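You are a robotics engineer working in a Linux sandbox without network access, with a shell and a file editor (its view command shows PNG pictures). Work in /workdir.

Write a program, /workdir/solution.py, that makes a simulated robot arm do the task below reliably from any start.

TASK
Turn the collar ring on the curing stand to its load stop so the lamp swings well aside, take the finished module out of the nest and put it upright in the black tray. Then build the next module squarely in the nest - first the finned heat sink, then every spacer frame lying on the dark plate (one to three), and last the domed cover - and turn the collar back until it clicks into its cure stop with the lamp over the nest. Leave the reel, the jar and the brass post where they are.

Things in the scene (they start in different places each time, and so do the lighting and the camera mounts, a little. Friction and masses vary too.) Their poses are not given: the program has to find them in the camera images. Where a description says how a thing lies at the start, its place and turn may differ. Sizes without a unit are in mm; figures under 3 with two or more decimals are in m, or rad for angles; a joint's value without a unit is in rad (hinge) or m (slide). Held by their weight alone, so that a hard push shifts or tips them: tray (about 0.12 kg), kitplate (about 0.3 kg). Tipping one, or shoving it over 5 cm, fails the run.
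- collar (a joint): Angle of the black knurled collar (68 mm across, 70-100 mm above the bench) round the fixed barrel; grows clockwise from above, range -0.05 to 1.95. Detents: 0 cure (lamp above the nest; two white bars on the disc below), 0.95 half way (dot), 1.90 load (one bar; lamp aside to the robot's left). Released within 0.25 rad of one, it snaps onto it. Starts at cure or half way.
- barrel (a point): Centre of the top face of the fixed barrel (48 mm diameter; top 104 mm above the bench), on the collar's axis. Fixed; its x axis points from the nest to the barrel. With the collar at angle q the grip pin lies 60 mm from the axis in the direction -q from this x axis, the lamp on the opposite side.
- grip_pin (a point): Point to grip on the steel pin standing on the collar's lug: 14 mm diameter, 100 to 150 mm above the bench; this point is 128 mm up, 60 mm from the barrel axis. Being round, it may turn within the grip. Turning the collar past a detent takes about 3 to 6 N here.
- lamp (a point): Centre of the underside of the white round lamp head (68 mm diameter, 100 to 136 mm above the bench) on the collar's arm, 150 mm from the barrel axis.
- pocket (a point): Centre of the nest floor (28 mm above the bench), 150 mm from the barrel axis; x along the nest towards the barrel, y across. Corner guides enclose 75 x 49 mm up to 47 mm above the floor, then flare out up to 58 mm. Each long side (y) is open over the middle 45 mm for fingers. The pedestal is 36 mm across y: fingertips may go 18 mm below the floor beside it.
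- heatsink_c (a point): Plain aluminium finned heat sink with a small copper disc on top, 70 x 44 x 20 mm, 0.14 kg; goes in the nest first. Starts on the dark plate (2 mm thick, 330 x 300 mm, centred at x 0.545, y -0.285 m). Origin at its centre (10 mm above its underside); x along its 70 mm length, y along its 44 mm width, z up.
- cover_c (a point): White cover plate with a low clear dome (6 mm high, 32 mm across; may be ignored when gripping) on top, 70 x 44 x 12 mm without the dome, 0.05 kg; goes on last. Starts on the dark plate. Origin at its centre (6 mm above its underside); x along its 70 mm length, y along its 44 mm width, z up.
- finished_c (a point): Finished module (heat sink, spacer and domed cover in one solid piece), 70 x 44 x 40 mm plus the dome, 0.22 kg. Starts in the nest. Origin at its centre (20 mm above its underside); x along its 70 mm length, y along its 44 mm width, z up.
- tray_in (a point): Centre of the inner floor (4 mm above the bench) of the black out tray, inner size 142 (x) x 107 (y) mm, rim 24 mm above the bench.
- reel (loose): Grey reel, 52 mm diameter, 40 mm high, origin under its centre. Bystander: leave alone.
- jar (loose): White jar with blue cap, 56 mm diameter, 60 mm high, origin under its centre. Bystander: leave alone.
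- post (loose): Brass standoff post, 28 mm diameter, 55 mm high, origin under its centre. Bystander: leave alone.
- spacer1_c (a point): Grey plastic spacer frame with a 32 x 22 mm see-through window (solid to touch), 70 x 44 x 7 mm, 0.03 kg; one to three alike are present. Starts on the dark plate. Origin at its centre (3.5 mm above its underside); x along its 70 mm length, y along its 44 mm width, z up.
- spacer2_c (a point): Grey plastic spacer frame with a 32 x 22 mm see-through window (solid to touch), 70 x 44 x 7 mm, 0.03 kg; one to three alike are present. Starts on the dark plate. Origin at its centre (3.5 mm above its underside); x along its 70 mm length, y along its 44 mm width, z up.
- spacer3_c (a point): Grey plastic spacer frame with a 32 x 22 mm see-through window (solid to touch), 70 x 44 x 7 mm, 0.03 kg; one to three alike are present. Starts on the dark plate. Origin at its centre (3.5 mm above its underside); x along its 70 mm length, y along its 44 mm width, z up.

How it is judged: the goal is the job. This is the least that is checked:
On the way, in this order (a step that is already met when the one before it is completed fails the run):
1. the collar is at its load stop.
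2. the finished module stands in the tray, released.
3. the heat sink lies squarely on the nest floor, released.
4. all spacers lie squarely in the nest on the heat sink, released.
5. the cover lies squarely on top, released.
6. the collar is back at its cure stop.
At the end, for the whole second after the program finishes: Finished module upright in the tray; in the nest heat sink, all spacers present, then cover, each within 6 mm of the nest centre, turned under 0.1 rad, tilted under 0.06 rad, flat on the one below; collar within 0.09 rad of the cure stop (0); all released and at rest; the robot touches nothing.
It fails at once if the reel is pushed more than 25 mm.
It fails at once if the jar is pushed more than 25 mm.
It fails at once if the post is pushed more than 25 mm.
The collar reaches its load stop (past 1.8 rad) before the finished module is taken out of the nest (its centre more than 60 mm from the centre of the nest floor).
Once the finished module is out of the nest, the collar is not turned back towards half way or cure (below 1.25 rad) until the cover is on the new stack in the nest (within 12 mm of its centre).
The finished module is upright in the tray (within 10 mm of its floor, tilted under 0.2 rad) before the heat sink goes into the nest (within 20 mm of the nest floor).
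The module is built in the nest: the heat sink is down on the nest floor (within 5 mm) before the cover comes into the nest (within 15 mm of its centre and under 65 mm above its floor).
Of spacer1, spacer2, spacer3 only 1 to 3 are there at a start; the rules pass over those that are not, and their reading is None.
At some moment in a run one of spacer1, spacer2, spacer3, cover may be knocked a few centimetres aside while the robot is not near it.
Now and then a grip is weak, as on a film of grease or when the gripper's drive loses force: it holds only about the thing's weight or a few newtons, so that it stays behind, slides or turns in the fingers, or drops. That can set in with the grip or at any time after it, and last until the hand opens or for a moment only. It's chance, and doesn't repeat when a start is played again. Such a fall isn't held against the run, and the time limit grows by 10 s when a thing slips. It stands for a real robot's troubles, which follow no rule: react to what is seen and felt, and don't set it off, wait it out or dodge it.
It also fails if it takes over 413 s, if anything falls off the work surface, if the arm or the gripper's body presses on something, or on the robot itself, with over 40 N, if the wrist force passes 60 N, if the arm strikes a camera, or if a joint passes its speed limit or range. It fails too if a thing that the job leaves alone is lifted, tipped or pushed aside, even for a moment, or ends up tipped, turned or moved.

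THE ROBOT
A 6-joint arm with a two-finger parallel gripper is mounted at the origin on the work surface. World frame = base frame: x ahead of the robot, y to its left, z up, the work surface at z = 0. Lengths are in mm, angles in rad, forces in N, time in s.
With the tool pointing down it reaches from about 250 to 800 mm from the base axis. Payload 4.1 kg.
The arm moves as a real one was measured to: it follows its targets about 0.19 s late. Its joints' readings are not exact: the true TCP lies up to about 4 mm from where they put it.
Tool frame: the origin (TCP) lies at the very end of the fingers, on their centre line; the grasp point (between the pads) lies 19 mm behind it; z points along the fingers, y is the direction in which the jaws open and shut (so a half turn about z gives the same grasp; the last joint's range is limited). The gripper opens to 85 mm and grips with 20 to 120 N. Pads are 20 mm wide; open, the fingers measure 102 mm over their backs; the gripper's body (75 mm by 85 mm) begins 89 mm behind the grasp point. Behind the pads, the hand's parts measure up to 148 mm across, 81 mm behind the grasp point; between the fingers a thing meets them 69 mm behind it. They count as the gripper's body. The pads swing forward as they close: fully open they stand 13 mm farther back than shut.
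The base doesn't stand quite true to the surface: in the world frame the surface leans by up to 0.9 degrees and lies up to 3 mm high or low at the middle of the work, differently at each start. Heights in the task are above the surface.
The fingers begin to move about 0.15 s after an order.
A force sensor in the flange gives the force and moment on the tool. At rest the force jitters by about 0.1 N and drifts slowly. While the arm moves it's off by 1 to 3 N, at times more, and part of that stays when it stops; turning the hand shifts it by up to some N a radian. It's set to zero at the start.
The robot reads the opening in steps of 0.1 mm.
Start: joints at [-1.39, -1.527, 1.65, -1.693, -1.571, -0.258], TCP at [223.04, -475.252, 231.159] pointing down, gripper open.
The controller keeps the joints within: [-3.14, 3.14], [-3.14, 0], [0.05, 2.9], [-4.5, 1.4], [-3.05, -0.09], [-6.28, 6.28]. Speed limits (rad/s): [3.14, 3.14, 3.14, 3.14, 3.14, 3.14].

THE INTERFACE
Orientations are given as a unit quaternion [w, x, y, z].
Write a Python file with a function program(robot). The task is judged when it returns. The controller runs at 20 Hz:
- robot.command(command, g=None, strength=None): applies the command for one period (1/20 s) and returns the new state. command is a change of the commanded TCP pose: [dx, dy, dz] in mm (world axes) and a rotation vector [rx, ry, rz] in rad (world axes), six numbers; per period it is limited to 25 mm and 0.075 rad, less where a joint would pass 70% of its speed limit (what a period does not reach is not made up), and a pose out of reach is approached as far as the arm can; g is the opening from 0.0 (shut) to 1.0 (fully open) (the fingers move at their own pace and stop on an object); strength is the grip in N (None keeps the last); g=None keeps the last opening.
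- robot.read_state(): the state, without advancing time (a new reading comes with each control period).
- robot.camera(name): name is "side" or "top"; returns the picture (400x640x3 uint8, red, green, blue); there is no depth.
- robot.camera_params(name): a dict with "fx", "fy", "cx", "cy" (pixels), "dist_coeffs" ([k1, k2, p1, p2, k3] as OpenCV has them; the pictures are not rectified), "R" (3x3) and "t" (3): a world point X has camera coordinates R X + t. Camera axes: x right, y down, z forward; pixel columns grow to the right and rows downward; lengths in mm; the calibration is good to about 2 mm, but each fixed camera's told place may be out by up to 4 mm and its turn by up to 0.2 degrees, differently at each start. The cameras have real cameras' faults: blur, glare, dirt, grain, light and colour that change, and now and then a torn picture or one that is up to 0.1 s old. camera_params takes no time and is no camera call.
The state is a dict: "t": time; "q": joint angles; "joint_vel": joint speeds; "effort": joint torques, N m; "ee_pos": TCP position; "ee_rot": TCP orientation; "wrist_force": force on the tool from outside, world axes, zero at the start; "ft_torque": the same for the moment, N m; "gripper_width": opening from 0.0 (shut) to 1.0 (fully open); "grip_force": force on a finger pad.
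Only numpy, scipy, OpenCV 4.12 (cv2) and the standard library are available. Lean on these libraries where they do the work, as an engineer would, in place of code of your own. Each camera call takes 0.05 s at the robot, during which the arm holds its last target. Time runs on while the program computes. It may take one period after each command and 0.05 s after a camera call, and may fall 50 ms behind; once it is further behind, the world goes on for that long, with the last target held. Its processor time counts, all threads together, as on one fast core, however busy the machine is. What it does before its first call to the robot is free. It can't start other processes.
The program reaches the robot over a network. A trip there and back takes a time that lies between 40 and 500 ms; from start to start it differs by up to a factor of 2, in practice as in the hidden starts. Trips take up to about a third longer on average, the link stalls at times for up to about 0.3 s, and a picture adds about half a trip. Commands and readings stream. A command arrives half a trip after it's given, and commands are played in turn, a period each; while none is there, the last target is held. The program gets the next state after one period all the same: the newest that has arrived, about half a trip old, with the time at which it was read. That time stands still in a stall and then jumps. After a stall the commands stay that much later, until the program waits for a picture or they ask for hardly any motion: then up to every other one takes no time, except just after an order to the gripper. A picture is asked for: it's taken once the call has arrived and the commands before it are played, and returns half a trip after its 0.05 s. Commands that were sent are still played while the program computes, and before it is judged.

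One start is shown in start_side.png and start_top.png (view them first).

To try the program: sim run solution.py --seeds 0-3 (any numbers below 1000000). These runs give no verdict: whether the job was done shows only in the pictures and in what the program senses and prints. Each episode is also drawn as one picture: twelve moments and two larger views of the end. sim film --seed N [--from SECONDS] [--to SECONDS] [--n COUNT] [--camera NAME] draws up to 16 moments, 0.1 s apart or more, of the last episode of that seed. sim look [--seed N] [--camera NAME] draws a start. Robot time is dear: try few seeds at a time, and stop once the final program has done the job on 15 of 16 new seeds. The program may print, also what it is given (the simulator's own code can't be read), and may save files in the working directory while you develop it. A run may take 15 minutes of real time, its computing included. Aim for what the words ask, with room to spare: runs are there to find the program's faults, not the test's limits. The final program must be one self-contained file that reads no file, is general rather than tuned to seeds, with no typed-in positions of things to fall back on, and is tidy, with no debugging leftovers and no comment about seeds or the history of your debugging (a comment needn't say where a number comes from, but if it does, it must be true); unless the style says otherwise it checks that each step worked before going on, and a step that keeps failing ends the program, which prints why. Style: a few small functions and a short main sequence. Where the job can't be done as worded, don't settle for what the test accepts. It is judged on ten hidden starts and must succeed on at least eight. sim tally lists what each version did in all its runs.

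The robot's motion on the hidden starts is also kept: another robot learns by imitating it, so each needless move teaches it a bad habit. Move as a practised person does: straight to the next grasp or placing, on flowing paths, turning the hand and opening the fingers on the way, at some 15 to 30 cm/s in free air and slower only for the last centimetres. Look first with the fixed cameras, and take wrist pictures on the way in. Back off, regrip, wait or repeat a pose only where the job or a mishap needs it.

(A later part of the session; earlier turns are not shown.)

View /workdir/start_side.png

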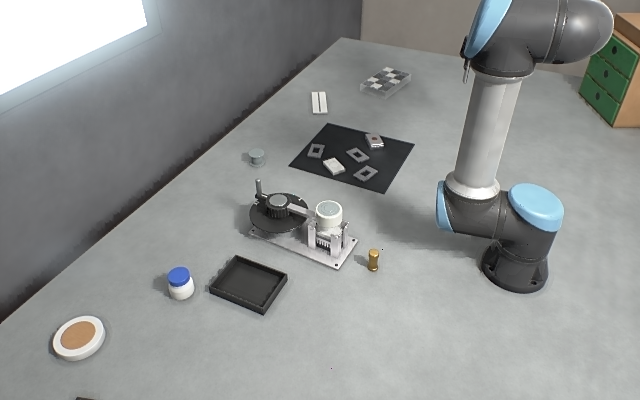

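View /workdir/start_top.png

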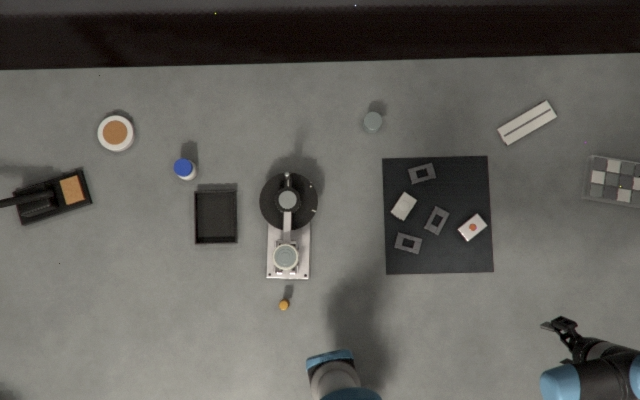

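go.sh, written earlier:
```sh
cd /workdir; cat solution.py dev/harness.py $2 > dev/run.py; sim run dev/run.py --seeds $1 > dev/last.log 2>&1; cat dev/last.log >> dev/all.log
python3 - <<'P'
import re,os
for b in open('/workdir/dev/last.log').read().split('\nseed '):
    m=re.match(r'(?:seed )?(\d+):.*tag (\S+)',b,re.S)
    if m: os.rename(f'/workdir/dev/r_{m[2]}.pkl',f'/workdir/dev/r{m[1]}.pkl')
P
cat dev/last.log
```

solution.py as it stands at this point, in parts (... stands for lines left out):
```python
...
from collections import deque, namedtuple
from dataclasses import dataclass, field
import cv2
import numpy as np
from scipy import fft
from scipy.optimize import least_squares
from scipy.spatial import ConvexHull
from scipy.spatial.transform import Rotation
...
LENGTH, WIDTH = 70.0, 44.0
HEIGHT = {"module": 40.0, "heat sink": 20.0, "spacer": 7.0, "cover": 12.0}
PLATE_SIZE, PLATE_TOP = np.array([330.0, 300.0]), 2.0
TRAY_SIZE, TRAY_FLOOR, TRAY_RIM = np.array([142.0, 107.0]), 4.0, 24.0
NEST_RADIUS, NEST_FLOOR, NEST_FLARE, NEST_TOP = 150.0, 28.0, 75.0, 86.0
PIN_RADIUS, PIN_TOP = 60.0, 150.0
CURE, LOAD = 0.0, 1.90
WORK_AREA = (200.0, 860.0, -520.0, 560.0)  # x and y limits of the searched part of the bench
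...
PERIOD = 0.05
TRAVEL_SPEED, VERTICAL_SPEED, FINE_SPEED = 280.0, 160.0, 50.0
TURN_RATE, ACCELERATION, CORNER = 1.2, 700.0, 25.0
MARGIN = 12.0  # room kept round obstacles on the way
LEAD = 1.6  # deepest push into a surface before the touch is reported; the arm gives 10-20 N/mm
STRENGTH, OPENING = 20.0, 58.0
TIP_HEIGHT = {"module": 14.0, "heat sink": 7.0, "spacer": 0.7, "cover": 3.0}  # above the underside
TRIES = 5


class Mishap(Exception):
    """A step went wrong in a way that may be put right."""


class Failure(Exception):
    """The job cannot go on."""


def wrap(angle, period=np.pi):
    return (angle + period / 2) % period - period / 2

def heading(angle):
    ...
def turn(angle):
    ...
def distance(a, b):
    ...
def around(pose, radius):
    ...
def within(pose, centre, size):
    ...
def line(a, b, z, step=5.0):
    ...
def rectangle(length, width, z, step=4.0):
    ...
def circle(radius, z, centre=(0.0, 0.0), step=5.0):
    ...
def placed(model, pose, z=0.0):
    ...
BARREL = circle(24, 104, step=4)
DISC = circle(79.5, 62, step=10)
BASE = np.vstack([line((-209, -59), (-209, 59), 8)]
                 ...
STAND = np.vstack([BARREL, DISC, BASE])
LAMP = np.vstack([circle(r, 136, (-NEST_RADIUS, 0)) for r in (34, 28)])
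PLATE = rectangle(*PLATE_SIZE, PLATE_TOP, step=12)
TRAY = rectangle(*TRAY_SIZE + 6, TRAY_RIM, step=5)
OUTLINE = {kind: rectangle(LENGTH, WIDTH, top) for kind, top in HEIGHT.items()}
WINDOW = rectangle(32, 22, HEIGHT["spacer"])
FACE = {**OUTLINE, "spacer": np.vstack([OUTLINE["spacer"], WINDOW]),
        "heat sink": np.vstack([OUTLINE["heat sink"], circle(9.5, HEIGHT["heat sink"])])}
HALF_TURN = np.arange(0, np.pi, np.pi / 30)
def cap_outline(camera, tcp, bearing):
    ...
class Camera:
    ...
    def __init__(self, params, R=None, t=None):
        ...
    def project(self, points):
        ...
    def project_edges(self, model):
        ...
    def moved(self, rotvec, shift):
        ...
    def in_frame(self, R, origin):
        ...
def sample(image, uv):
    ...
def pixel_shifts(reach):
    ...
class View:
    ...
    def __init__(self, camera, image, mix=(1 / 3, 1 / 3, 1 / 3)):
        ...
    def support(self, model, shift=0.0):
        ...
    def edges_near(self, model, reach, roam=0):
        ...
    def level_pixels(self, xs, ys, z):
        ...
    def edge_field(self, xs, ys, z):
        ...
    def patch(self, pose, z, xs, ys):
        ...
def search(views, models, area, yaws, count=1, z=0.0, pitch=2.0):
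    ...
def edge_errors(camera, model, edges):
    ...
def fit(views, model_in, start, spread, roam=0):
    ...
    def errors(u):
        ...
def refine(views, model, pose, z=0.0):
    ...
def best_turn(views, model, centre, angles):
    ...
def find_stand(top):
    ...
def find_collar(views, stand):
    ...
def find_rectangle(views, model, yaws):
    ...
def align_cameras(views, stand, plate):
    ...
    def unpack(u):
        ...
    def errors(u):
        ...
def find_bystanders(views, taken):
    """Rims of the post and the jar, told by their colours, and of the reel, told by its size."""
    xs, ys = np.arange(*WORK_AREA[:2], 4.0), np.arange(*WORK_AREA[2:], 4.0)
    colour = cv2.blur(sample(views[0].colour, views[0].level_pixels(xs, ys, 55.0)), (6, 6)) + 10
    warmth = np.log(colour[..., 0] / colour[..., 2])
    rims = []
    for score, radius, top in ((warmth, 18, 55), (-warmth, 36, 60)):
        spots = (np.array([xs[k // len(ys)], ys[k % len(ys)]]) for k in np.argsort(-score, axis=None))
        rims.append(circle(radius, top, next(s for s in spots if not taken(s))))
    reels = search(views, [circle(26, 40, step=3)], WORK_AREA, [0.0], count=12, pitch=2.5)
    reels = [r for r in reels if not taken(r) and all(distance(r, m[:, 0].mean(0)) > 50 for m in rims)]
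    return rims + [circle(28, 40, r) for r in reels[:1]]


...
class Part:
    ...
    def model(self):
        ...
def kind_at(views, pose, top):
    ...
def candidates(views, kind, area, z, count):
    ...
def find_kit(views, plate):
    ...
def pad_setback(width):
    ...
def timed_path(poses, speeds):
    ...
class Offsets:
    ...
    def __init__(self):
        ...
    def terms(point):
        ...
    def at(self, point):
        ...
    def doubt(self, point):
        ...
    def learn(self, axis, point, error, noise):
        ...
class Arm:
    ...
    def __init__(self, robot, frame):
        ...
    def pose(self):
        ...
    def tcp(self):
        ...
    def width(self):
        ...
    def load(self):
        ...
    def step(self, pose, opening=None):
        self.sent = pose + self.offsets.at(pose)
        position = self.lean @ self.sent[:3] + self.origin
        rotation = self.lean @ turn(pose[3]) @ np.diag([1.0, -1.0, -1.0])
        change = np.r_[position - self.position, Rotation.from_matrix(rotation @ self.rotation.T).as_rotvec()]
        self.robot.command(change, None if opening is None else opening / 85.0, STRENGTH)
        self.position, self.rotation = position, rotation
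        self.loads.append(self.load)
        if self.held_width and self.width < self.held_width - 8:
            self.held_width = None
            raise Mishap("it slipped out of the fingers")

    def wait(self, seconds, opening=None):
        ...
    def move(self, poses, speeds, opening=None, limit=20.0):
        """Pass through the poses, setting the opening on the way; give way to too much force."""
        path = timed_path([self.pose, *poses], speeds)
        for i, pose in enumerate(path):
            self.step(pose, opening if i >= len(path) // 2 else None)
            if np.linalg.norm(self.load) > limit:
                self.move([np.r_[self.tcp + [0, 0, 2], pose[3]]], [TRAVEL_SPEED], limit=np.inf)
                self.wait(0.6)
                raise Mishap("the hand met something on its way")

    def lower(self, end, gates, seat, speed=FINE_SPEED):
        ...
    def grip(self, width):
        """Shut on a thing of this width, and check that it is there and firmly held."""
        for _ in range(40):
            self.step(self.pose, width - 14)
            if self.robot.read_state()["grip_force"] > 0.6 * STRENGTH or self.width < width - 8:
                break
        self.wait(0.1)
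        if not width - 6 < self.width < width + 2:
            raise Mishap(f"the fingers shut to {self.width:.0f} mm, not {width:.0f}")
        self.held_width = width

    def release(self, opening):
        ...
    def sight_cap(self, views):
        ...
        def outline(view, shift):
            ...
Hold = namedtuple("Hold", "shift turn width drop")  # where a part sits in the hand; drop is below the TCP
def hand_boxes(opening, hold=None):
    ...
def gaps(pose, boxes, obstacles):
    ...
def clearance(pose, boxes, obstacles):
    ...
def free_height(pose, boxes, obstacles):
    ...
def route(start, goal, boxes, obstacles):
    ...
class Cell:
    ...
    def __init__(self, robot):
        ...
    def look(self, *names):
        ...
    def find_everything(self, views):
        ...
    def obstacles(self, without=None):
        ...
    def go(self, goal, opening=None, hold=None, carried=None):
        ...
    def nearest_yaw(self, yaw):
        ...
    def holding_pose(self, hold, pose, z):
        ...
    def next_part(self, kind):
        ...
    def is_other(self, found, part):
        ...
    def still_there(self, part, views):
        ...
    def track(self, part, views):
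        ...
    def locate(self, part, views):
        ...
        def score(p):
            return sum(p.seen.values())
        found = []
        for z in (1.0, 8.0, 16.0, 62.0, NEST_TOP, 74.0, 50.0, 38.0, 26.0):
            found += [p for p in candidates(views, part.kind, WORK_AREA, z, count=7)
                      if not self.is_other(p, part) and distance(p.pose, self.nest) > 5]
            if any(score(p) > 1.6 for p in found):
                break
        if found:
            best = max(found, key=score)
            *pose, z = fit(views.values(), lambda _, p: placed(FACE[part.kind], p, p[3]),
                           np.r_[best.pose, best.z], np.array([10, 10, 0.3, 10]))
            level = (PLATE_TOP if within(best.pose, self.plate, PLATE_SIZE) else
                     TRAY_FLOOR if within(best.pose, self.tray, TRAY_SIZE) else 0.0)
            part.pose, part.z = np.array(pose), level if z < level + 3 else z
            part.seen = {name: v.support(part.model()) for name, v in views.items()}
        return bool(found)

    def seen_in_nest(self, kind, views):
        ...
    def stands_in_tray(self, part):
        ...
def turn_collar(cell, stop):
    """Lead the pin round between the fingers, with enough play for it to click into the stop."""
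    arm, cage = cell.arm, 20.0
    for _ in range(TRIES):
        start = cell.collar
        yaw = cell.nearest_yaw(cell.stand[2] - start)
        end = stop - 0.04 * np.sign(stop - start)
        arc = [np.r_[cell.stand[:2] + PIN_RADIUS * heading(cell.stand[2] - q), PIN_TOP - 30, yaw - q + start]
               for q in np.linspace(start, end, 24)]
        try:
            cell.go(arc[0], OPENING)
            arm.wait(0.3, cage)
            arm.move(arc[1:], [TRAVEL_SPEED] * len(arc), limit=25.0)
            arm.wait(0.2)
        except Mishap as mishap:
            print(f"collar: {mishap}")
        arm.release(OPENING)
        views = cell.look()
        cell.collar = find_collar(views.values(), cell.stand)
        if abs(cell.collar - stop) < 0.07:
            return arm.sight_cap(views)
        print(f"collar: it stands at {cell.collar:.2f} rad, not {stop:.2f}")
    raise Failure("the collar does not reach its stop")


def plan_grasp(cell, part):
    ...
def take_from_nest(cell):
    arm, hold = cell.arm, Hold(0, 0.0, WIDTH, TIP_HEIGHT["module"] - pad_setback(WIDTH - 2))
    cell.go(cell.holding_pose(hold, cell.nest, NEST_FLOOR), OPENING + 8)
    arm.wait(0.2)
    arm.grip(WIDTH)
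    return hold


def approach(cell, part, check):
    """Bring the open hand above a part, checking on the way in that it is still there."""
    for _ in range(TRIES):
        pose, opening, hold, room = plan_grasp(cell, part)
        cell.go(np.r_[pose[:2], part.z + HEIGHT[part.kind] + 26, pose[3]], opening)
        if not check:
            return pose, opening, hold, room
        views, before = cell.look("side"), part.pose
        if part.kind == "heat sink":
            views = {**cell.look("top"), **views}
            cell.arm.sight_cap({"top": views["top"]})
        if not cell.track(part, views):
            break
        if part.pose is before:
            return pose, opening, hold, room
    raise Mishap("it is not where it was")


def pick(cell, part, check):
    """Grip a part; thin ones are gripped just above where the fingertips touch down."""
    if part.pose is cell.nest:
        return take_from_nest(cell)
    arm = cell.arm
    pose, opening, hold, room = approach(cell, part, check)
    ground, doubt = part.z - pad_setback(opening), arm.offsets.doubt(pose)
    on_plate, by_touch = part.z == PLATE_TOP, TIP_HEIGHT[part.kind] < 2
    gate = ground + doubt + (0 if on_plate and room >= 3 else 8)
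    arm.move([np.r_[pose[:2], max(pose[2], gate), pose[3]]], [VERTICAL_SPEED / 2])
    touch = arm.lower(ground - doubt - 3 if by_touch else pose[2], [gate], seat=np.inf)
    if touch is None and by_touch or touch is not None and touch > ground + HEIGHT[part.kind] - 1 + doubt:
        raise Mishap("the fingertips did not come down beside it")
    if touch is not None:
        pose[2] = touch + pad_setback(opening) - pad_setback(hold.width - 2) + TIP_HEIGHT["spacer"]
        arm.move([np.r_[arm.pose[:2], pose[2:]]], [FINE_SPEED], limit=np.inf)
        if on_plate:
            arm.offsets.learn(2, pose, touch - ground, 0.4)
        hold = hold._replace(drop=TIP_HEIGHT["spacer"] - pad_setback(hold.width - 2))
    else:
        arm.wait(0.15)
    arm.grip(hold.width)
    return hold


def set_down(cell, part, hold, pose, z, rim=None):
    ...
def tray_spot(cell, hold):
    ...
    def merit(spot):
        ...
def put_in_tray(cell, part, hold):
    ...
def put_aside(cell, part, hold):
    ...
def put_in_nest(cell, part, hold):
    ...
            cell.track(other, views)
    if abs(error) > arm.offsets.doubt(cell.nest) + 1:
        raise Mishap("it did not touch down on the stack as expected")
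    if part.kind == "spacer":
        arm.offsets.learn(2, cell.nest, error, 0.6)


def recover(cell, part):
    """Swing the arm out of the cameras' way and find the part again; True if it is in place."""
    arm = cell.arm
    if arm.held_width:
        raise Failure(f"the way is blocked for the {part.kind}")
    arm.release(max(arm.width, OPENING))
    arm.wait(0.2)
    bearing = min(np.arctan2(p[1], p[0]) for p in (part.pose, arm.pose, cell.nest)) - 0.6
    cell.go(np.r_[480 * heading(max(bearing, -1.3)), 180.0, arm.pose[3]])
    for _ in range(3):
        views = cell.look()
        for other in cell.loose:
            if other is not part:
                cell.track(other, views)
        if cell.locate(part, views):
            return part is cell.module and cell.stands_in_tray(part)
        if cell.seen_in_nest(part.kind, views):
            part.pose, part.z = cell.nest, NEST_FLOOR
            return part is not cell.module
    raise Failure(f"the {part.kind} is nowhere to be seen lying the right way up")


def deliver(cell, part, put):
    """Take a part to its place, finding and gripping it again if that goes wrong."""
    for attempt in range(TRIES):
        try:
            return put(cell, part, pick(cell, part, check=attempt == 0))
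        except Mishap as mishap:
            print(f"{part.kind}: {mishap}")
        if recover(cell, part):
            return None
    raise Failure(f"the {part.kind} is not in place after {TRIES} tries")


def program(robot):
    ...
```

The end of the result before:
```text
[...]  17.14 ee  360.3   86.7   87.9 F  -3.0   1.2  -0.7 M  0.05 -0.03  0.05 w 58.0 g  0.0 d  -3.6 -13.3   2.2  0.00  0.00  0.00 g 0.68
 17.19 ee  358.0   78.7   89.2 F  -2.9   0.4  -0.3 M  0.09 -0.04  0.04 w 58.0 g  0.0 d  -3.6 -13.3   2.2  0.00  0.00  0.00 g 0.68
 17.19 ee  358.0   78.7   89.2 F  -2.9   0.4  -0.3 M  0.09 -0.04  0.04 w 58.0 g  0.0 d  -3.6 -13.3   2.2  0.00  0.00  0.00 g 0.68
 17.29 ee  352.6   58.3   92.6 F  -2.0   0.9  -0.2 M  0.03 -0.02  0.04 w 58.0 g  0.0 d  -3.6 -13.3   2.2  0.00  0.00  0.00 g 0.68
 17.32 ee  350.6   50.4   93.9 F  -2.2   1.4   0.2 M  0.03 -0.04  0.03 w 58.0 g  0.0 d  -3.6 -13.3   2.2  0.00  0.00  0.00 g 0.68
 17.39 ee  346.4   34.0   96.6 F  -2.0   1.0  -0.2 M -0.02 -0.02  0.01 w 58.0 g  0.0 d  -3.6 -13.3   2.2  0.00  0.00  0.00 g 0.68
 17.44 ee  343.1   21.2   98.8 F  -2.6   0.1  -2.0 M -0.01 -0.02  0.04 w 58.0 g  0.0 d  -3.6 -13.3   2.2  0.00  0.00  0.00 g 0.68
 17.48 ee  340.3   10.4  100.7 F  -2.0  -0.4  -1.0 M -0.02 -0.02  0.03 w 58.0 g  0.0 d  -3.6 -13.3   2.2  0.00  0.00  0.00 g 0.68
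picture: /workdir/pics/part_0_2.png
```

```bash
cd /workdir; python3 - <<'E'
s=open('solution.py').read()
def rep(a,b):
    global s
    assert s.count(a)==1,(s.count(a),a); s=s.replace(a,b)
rep('''class Failure(Exception):''','''class Slip(Mishap):
    """A grip did not hold."""


class Failure(Exception):''')
rep('raise Mishap("it slipped out','raise Slip("it slipped out')
rep('''        """Pass through the poses, setting the opening on the way; give way to too much force."""
''','''        """Pass through the poses, setting the opening on the way; give way to too much force.

        The first readings still stem from before the move, and are not judged.
        """
''')
rep("if np.linalg.norm(self.load) > limit:","if i * PERIOD > 0.7 and np.linalg.norm(self.load) > limit:")
rep('''        for _ in range(40):
            self.step(self.pose, width - 14)
            if self.robot.read_state()["grip_force"] > 0.6 * STRENGTH or self.width < width - 8:
                break
        self.wait(0.1)
        if not width - 6 < self.width < width + 2:
            raise Mishap(f"the fingers shut to {self.width:.0f} mm, not {width:.0f}")
''','''        start, shut_at = self.robot.read_state()["t"], np.inf
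        while True:
            self.step(self.pose, width - 14)
            state = self.robot.read_state()
            if self.width < width + 2:
                shut_at = min(shut_at, state["t"])
            firm = state["grip_force"] > 0.6 * STRENGTH
            if firm and state["t"] > shut_at or state["t"] > min(shut_at + 0.3, start + 2.0):
                break
        if not width - 6 < self.width < width + 2:
            raise Mishap(f"the fingers shut to {self.width:.0f} mm, not {width:.0f}")
        if not firm:
            raise Slip(f"the grip is only {state['grip_force']:.0f} N")
''')
a=s.index("def approach("); b=s.index("def pick(")
s=s[:a]+'''def approach(cell, part, check):
    """Bring the open hand above a part, looking on the way in whether anything has been knocked.

    Returns the grasp, and whether the fingers are sure to pass beside the part.
    """
    for _ in range(TRIES):
        pose, opening, hold, room = plan_grasp(cell, part)
        cell.go(np.r_[pose[:2], part.z + HEIGHT[part.kind] + 26, pose[3]], opening)
        if not check or part.seen.get("side", 1.0) < 0.5:
            return pose, opening, hold, room >= 3 and not check
        views, before = cell.look("side"), [p.pose for p in cell.loose]
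        if part.kind == "heat sink":
            views = {**cell.look("top"), **views}
            cell.arm.sight_cap({"top": views["top"]})
        near = [p for p in cell.loose if distance(p.pose, part.pose) < 130]
        if part not in [p for p in near if cell.track(p, views)]:
            break
        if all(p.pose is b for p, b in zip(cell.loose, before)):
            return pose, opening, hold, room >= 3
    raise Mishap("it is not where it was")


'''+s[b:]
rep('''    pose, opening, hold, room = approach(cell, part, check)''','''    pose, opening, hold, sure = approach(cell, part, check)''')
rep('''    gate = ground + doubt + (0 if on_plate and room >= 3 else 8)
    arm.move([np.r_[pose[:2], max(pose[2], gate), pose[3]]], [VERTICAL_SPEED / 2])
    touch = arm.lower(ground - doubt - 3 if by_touch else pose[2], [gate], seat=np.inf)
''','''    gates = [ground + doubt + (0 if on_plate else 7)]
    if not (sure and on_plate):
        gates += [ground + doubt + HEIGHT[part.kind], ground + HEIGHT[part.kind]]
    arm.move([np.r_[pose[:2], max(pose[2], *gates), pose[3]]], [VERTICAL_SPEED / 2])
    touch = arm.lower(ground - doubt - 3 if by_touch else pose[2], gates, seat=np.inf)
''')
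rep("touch > ground + HEIGHT[part.kind] - 1 + doubt:","touch > ground + (doubt + 1 if on_plate else 12):")
rep('''            level = (PLATE_TOP if within(best.pose, self.plate, PLATE_SIZE) else
                     TRAY_FLOOR if within(best.pose, self.tray, TRAY_SIZE) else 0.0)
            part.pose, part.z = np.array(pose), level if z < level + 3 else z
''','''            level = (PLATE_TOP if within(best.pose, self.plate, PLATE_SIZE) else
                     TRAY_FLOOR if within(best.pose, self.tray, TRAY_SIZE) else 0.0)
            if z < level + (3 if best.seen["side"] > 0.6 else 8):
                pose, z = refine([views["top"]], FACE[part.kind], best.pose, level), level
            part.pose, part.z = np.array(pose), z
''')
rep('''def recover(cell, part):
    """Swing the arm out of the cameras' way and find the part again; True if it is in place."""''','''def recover(cell, part, slipped):
    """Find a part again, if need be with the arm out of the cameras' way; True if it is in place."""''')
rep('''    arm.wait(0.2)
    bearing =''','''    arm.wait(0.2)
    if slipped and distance(arm.tcp, part.pose) < 60 and cell.track(part, cell.look("side")):
        return False
    bearing =''')
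rep('''            print(f"{part.kind}: {mishap}")
        if recover(cell, part):
            return None
''','''            print(f"{part.kind}: {mishap}")
            if recover(cell, part, isinstance(mishap, Slip)):
                return None
''')
rep("reels = search(views, [circle(26, 40, step=3)], WORK_AREA, [0.0], count=12, pitch=2.5)","reels = search(views, [circle(26, 40, step=3)], WORK_AREA, [0.0], count=12)")
open('solution.py','w').write(s)
E
bash dev/go.sh 11-15 | grep -v 'learn ax2 err.*xx'
```

```text
seed 11: ran (48.86 s, 7.17 s of it while the program computed)
  peaks (forces smoothed over 0.04 s; joint_speed as a share of its limit): {'wrist_N': 23.42, 'joint_speed': 0.43}
  printed:
      1.5 find_everything None ['heat sink', 'cover', 'spacer'] q 0.95
      6.7 learn ax0 err -0.8 -> [-0.8  0.   0. ]
      6.7 learn ax1 err -1.2 -> [-0.8 -1.2  0. ]
      6.7 learn ax2 err 1.0 -> [-0.8 -1.2  0.9]
      9.5 grip w 42.7 f 22.1 load [-1.   0.2  6.3] dur 0.7
     14.2 lower end 9.5 gates [43.1 43.1 20.9] -> 16.3  dur 2.9 lat 2.2 Fz 8.8
     14.2 set_down module err 0.6
     18.4 learn ax0 err 1.4 -> [ 0.3 -1.2  1. ]
     18.4 learn ax1 err -2.0 -> [ 0.3 -2.6  1. ]
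     19.8 grip w 42.3 f 22.7 load [-0.8  1.   5.1] dur 0.6
     25.7 lower end 27.5 gates [105.1  47.1  36.9] -> 31.8  dur 4.0 lat 1.5 Fz 8.3
     25.7 set_down heat sink err -0.9
     26.3 track cover ['top'] True [ 486.8 -274.1    1.1] [ 536.7 -262.     1.1]
     28.6 track cover ['side'] False [ 536.7 -262.     1.1] [ 536.7 -262.     1.1]
     31.1 lower end -17.9 gates [-6.7] -> -10.5  dur 1.9 lat 0.8 Fz 8.9
     31.3 learn ax2 err 0.3 -> [-0.1 -2.   1.2]
     31.9 grip w 68.0 f 22.4 load [ 0.1 -0.1  1.9] dur 0.6
     35.0 lower end -8.6 gates [ 4.2  4.2 -2.9] -> -5.5  dur 2.1 lat 2.4 Fz 9.7
     35.0 set_down spacer err -0.3
    spacer: it was hemmed in and had to be moved
     39.9 locate False Part(kind='spacer', pose=array([ 469.3, -178.9,   -3.6]), z=2.0, seen={'top': np.float64(0.9050563751628282), 'side': np.float64(0.8058189650192232)})
     39.9 seen_in_nest False
     43.4 locate False Part(kind='spacer', pose=array([ 469.3, -178.9,   -3.6]), z=2.0, seen={'top': np.float64(0.9050563751628282), 'side': np.float64(0.8058189650192232)})
     43.4 seen_in_nest False
     46.5 locate False Part(kind='spacer', pose=array([ 469.3, -178.9,   -3.6]), z=2.0, seen={'top': np.float64(0.9050563751628282), 'side': np.float64(0.8058189650192232)})
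     46.5 seen_in_nest False
    stopped: the spacer is nowhere to be seen lying the right way up
     46.5 tag 55.008
    module off [-1.6  1.4 -0. ]
seed 12: ran (100.96 s, 2.73 s of it while the program computed)
  peaks (forces smoothed over 0.04 s; joint_speed as a share of its limit): {'wrist_N': 21.49, 'joint_speed': 0.42}
  printed:
      1.4 find_everything None ['cover', 'heat sink', 'spacer', 'spacer', 'spacer'] q 0.95
      7.2 learn ax0 err -1.4 -> [-1.4  0.   0. ]
      7.2 learn ax1 err -3.4 -> [-1.4 -3.3  0. ]
      7.2 learn ax2 err 4.3 -> [-1.4 -3.3  3.9]
      9.9 grip w 42.7 f 22.8 load [-1.6 -3.2  5.3] dur 0.6
     13.9 lower end 9.4 gates [43.1 43.1 21. ] -> 17.4  dur 2.2 lat 1.4 Fz 6.8
     13.9 set_down module err 1.6
     18.3 learn ax0 err 0.7 -> [-0.7 -3.1  3.6]
     18.3 learn ax1 err -3.6 -> [-0.7 -6.3  3.6]
     18.3 track heat sink ['top', 'side'] False [ 552.  -334.3    1.1] [ 552.  -334.3    1.1]
     18.3 track spacer ['top', 'side'] False [ 437.8 -325.     2.3] [ 437.8 -325.     2.3]
    heat sink: it is not where it was
     21.1 track spacer ['top', 'side'] True [ 437.8 -325.     2.3] [ 493.  -315.5    2.3]
     21.6 locate True Part(kind='heat sink', pose=array([ 552.5, -334.3,    1.1]), z=2.0, seen={'top': np.float64(0.9804404766636372), 'side': np.float64(0.8632919909161241)})
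     24.1 lower end 6.7 gates [2.6] -> None  dur 0.1 lat 0.0 Fz 0.9
     24.8 grip w 42.3 f 22.1 load [ 0.3 -0.6  4.1] dur 0.6
     30.9 lower end 27.5 gates [105.1  47.1  36.9] -> 33.5  dur 3.5 lat 4.5 Fz 8.4
     30.9 set_down heat sink err 0.8
     34.2 track spacer ['side'] False [ 558.2 -224.1    0.3] [ 558.2 -224.1    0.3]
    spacer: it is not where it was
     37.9 locate True Part(kind='spacer', pose=array([ 557.7, -223.3,    0.3]), z=np.float64(5.432379780494937), seen={'top': np.float64(0.9428068685913602), 'side': np.float64(0.7784659178725319)})
     44.6 lower end -8.1 gates [12.3 12.3  7.1] -> -4.8  dur 4.5 lat 2.2 Fz 6.5
     45.4 grip w 42.2 f 21.2 load [ 0.1 -0.4  0.8] dur 0.6
     51.6 lower end 41.2 gates [92.1 54.1 50.6] -> 45.5  dur 3.9 lat 5.3 Fz 7.6
     51.6 set_down spacer err -1.0
     52.0 learn ax2 err -1.0 -> [-1.4 -3.3  3. ]
     54.8 track spacer ['side'] False [ 493.  -315.5    2.3] [ 493.  -315.5    2.3]
     54.8 track spacer ['side'] False [ 429.8 -225.5    0.2] [ 429.8 -225.5    0.2]
    spacer: it is not where it was
     57.8 locate True Part(kind='spacer', pose=array([ 430.3, -224.9,    0.2]), z=np.float64(6.062579463114739), seen={'top': np.float64(0.9350089895182793), 'side': np.float64(0.8212218286899228)})
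     64.2 lower end -7.3 gates [12.8 12.8  7.8] -> -4.0  dur 4.4 lat 2.7 Fz 9.1
     65.0 grip w 42.2 f 20.6 load [ 0.1 -0.5  1.2] dur 0.6
     70.5 lower end 49.8 gates [92.1 61.1 56. ] -> 53.2  dur 3.2 lat 5.4 Fz 19.0
     70.5 set_down spacer err -0.2
     71.1 learn ax2 err -0.2 -> [-1.4 -3.3  2.9]
     77.1 lower end -11.9 gates [2.3] -> -3.8  dur 2.4 lat 2.9 Fz 10.0
     77.3 learn ax2 err -0.5 -> [-0.7 -6.2  2.5]
     77.8 grip w 42.2 f 21.1 load [-0.2 -0.2 -0.1] dur 0.6
     83.0 lower end 57.1 gates [92.1 68.1 62.7] -> 60.5  dur 2.6 lat 5.2 Fz 7.2
     83.0 set_down spacer err 0.1
     83.4 learn ax2 err 0.1 -> [-1.4 -3.3  2.9]
     87.0 lower end 2.7 gates [-0.5] -> None  dur 0.1 lat 0.0 Fz 0.2
     87.6 grip w 42.2 f 21.3 load [ 0.2 -0.2 -0. ] dur 0.6
     92.6 lower end 66.5 gates [97.1 80.1 71.9] -> 70.7  dur 2.4 lat 10.2 Fz 20.4
     92.6 set_down cover err 1.0
     97.7 learn ax0 err 2.5 -> [-0.  -3.4  3.2]
     97.7 learn ax1 err 0.4 -> [-0.  -3.1  3.2]
     97.7 learn ax2 err 1.6 -> [-0.  -3.1  3.7]
    done
     98.6 tag 28.146
    module off [-0.5  0.6  0. ]
seed 13: ran (54.86 s, 1.25 s of it while the program computed)
  peaks (forces smoothed over 0.04 s; joint_speed as a share of its limit): {'wrist_N': 19.94, 'joint_speed': 0.4}
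  printed:
      1.6 find_everything None ['cover', 'spacer', 'heat sink'] q 0.96
      7.0 learn ax0 err -0.9 -> [-0.9  0.   0. ]
      7.0 learn ax1 err -2.7 -> [-0.9 -2.6  0. ]
      7.0 learn ax2 err 1.7 -> [-0.9 -2.6  1.6]
      9.7 grip w 42.7 f 22.2 load [-0.2 -0.1  3.4] dur 0.6
     14.4 lower end 8.8 gates [43.1 43.1 21.6] -> 16.8  dur 2.5 lat 1.7 Fz 6.7
     14.4 set_down module err 1.0
     19.2 learn ax0 err -0.5 -> [-1.3 -2.5  1.5]
     19.2 learn ax1 err -0.6 -> [-1.3 -3.1  1.5]
     19.9 lower end 6.7 gates [2.4] -> None  dur 0.1 lat 0.0 Fz -0.1
     20.6 grip w 42.3 f 22.4 load [-0.1  0.3  4.5] dur 0.6
     25.4 lower end 27.5 gates [105.1  47.1  36.9] -> 37.0  dur 2.4 lat 2.8 Fz 15.2
     25.4 set_down heat sink err 4.3
     31.3 lower end -12.0 gates [2.4] -> -3.1  dur 2.0 lat 1.1 Fz 7.4
     31.5 learn ax2 err 0.2 -> [-1.2 -3.   1.7]
     32.0 grip w 42.2 f 21.0 load [ 0.4 -0.3  1.1] dur 0.6
     36.9 lower end 41.5 gates [92.1 54.1 50.3] -> 49.7  dur 2.3 lat 2.3 Fz 9.5
     36.9 set_down spacer err 3.3
     37.2 learn ax2 err 3.3 -> [-0.9 -2.6  4.2]
     40.5 lower end 2.7 gates [-1.1] -> None  dur 0.1 lat 0.0 Fz -0.4
     41.1 grip w 42.2 f 20.8 load [-0.7  0.6  5.1] dur 0.5
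     46.6 lower end 52.1 gates [97.1 66.1 58.3] -> 54.1  dur 3.2 lat 2.2 Fz 8.6
     46.6 set_down cover err -1.6
     51.9 learn ax0 err 0.9 -> [-0.4 -2.6  3.7]
     51.9 learn ax1 err 1.3 -> [-0.4 -1.9  3.7]
     51.9 learn ax2 err -0.5 -> [-0.4 -1.9  3.6]
    done
     52.8 tag 46.182
    module off [-3.1  0.3 -0. ]
seed 14: ran (72.44 s, 1.04 s of it while the program computed)
  peaks (forces smoothed over 0.04 s; joint_speed as a share of its limit): {'wrist_N': 25.09, 'joint_speed': 0.43}
  printed:
      1.7 find_everything None ['cover', 'heat sink', 'spacer', 'spacer'] q -0.02
      8.2 learn ax0 err -0.7 -> [-0.7  0.   0. ]
      8.2 learn ax1 err -3.4 -> [-0.7 -3.3  0. ]
      8.2 learn ax2 err 2.6 -> [-0.7 -3.3  2.3]
     11.0 grip w 42.7 f 22.2 load [-0.6  0.1  3.4] dur 0.6
     15.0 lower end 9.9 gates [43.1 43.1 20.5] -> 17.6  dur 2.1 lat 1.3 Fz 3.4
     15.0 set_down module err 1.9
     19.3 learn ax0 err -0.1 -> [-0.8 -3.2  2.2]
     19.3 learn ax1 err -2.5 -> [-0.8 -5.3  2.2]
     20.0 lower end 6.7 gates [2.1] -> None  dur 0.1 lat 0.0 Fz 0.2
     20.8 grip w 42.3 f 22.3 load [-0.3  0.2  3. ] dur 0.6
     26.9 lower end 27.5 gates [105.1  47.1  36.9] -> 32.0  dur 3.8 lat 2.4 Fz 10.6
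     26.9 set_down heat sink err -0.7
     34.3 lower end -12.5 gates [2.9] -> -4.8  dur 2.9 lat 2.2 Fz 8.3
     34.5 learn ax2 err -1.5 -> [-0.8 -5.6  0.7]
     35.1 grip w 42.2 f 21.0 load [ 0.2 -0.3  0.2] dur 0.6
     41.9 lower end 41.4 gates [92.1 54.1 50.4] -> 44.5  dur 4.0 lat 1.2 Fz 5.5
     41.9 set_down spacer err -1.9
     42.4 learn ax2 err -1.9 -> [-0.7 -3.4  0.5]
     47.6 lower end -8.8 gates [-0.8] -> -3.2  dur 1.2 lat 1.9 Fz 5.9
     47.8 learn ax2 err 0.1 -> [-0.8 -5.7  1. ]
     48.4 grip w 42.2 f 21.2 load [-0.1 -0.  -0.1] dur 0.6
     54.3 lower end 49.8 gates [92.1 61.1 56. ] -> 53.0  dur 3.1 lat 2.1 Fz 9.7
     54.3 set_down spacer err -0.4
     54.8 track cover ['top'] True [ 433.1 -291.5    0. ] [ 403.4 -262.5   -0. ]
     54.8 learn ax2 err -0.4 -> [-0.7 -3.4  0.3]
     59.0 grip w 42.3 f 20.8 load [-1.3  0.8  6. ] dur 0.6
     63.9 lower end 59.4 gates [97.1 73.1 65. ] -> 63.2  dur 2.6 lat 4.8 Fz 14.3
     63.9 set_down cover err 0.5
     69.3 learn ax0 err 1.0 -> [-0.1 -3.5  0.8]
     69.3 learn ax1 err 0.9 -> [-0.1 -3.   0.8]
     69.3 learn ax2 err 3.3 -> [-0.1 -3.   1.7]
    done
     70.3 tag 19.862
    module off [-1.8  1.3  0. ]
seed 15: ran (62.58 s, 0.78 s of it while the program computed)
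  peaks (forces smoothed over 0.04 s; joint_speed as a share of its limit): {'wrist_N': 21.54, 'joint_speed': 0.42}
  printed:
      0.9 find_everything None ['cover', 'heat sink', 'spacer'] q -0.02
      7.4 learn ax0 err 0.8 -> [0.8 0.  0. ]
      7.4 learn ax1 err -3.9 -> [ 0.8 -3.8  0. ]
      7.4 learn ax2 err 2.8 -> [ 0.8 -3.8  2.6]
     10.2 grip w 42.7 f 22.5 load [-1.  -0.1  6.7] dur 0.7
     14.3 lower end 9.7 gates [43.1 43.1 20.8] -> 16.3  dur 2.5 lat 1.6 Fz 7.0
     14.3 set_down module err 0.6
     18.6 learn ax0 err -1.1 -> [-0.2 -3.6  2.5]
     18.6 learn ax1 err -1.2 -> [-0.2 -4.7  2.5]
     18.6 track heat sink ['top', 'side'] False [ 566.6 -385.     0.5] [ 566.6 -385.     0.5]
    heat sink: it is not where it was
     21.7 locate True Part(kind='heat sink', pose=array([ 566.6, -385. ,    0.5]), z=2.0, seen={'top': np.float64(0.9733456850778909), 'side': np.float64(0.9233850433663742)})
     24.3 lower end 6.7 gates [2.7] -> None  dur 0.1 lat 0.0 Fz 0.7
     24.9 grip w 42.3 f 21.7 load [-0.1 -0.1  0.2] dur 0.5
     31.4 lower end 27.5 gates [105.1  47.1  36.9] -> 31.1  dur 3.8 lat 2.1 Fz 11.6
     31.4 set_down heat sink err -1.6
     37.6 lower end -11.6 gates [2.] -> -3.7  dur 2.2 lat 3.1 Fz 9.9
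     37.8 learn ax2 err -0.4 -> [ 0.  -4.5  2.2]
     38.3 grip w 42.2 f 20.9 load [0.4 0.1 2.6] dur 0.6
     44.5 lower end 41.3 gates [92.1 54.1 50.5] -> 44.2  dur 3.7 lat 1.9 Fz 7.9
     44.5 set_down spacer err -2.2
     44.9 track cover ['top'] True [ 524.6 -288.5    0.1] [ 588.3 -324.6    0.1]
     44.9 learn ax2 err -2.2 -> [ 0.8 -3.7  0.7]
     49.2 grip w 42.3 f 21.4 load [-0.4  0.5  4. ] dur 0.5
     54.4 lower end 52.1 gates [97.1 66.1 58.3] -> 55.8  dur 2.6 lat 2.1 Fz 8.9
     54.4 set_down cover err 0.1
     59.6 learn ax0 err 0.9 -> [ 1.2 -3.9  1.3]
     59.6 learn ax1 err 1.4 -> [ 1.2 -3.1  1.3]
     59.6 learn ax2 err 2.5 -> [ 1.2 -3.1  1.9]
    done
     60.6 tag 46.437
    module off [-0.9  1.7  0. ]
seed 11 drawn, picture: /workdir/pics/film_26_11.png
seed 12 drawn, picture: /workdir/pics/film_26_12.png
seed 13 drawn, picture: /workdir/pics/film_26_13.png
seed 14 drawn, picture: /workdir/pics/film_26_14.png
seed 15 drawn, picture: /workdir/pics/film_26_15.png
5 run
```

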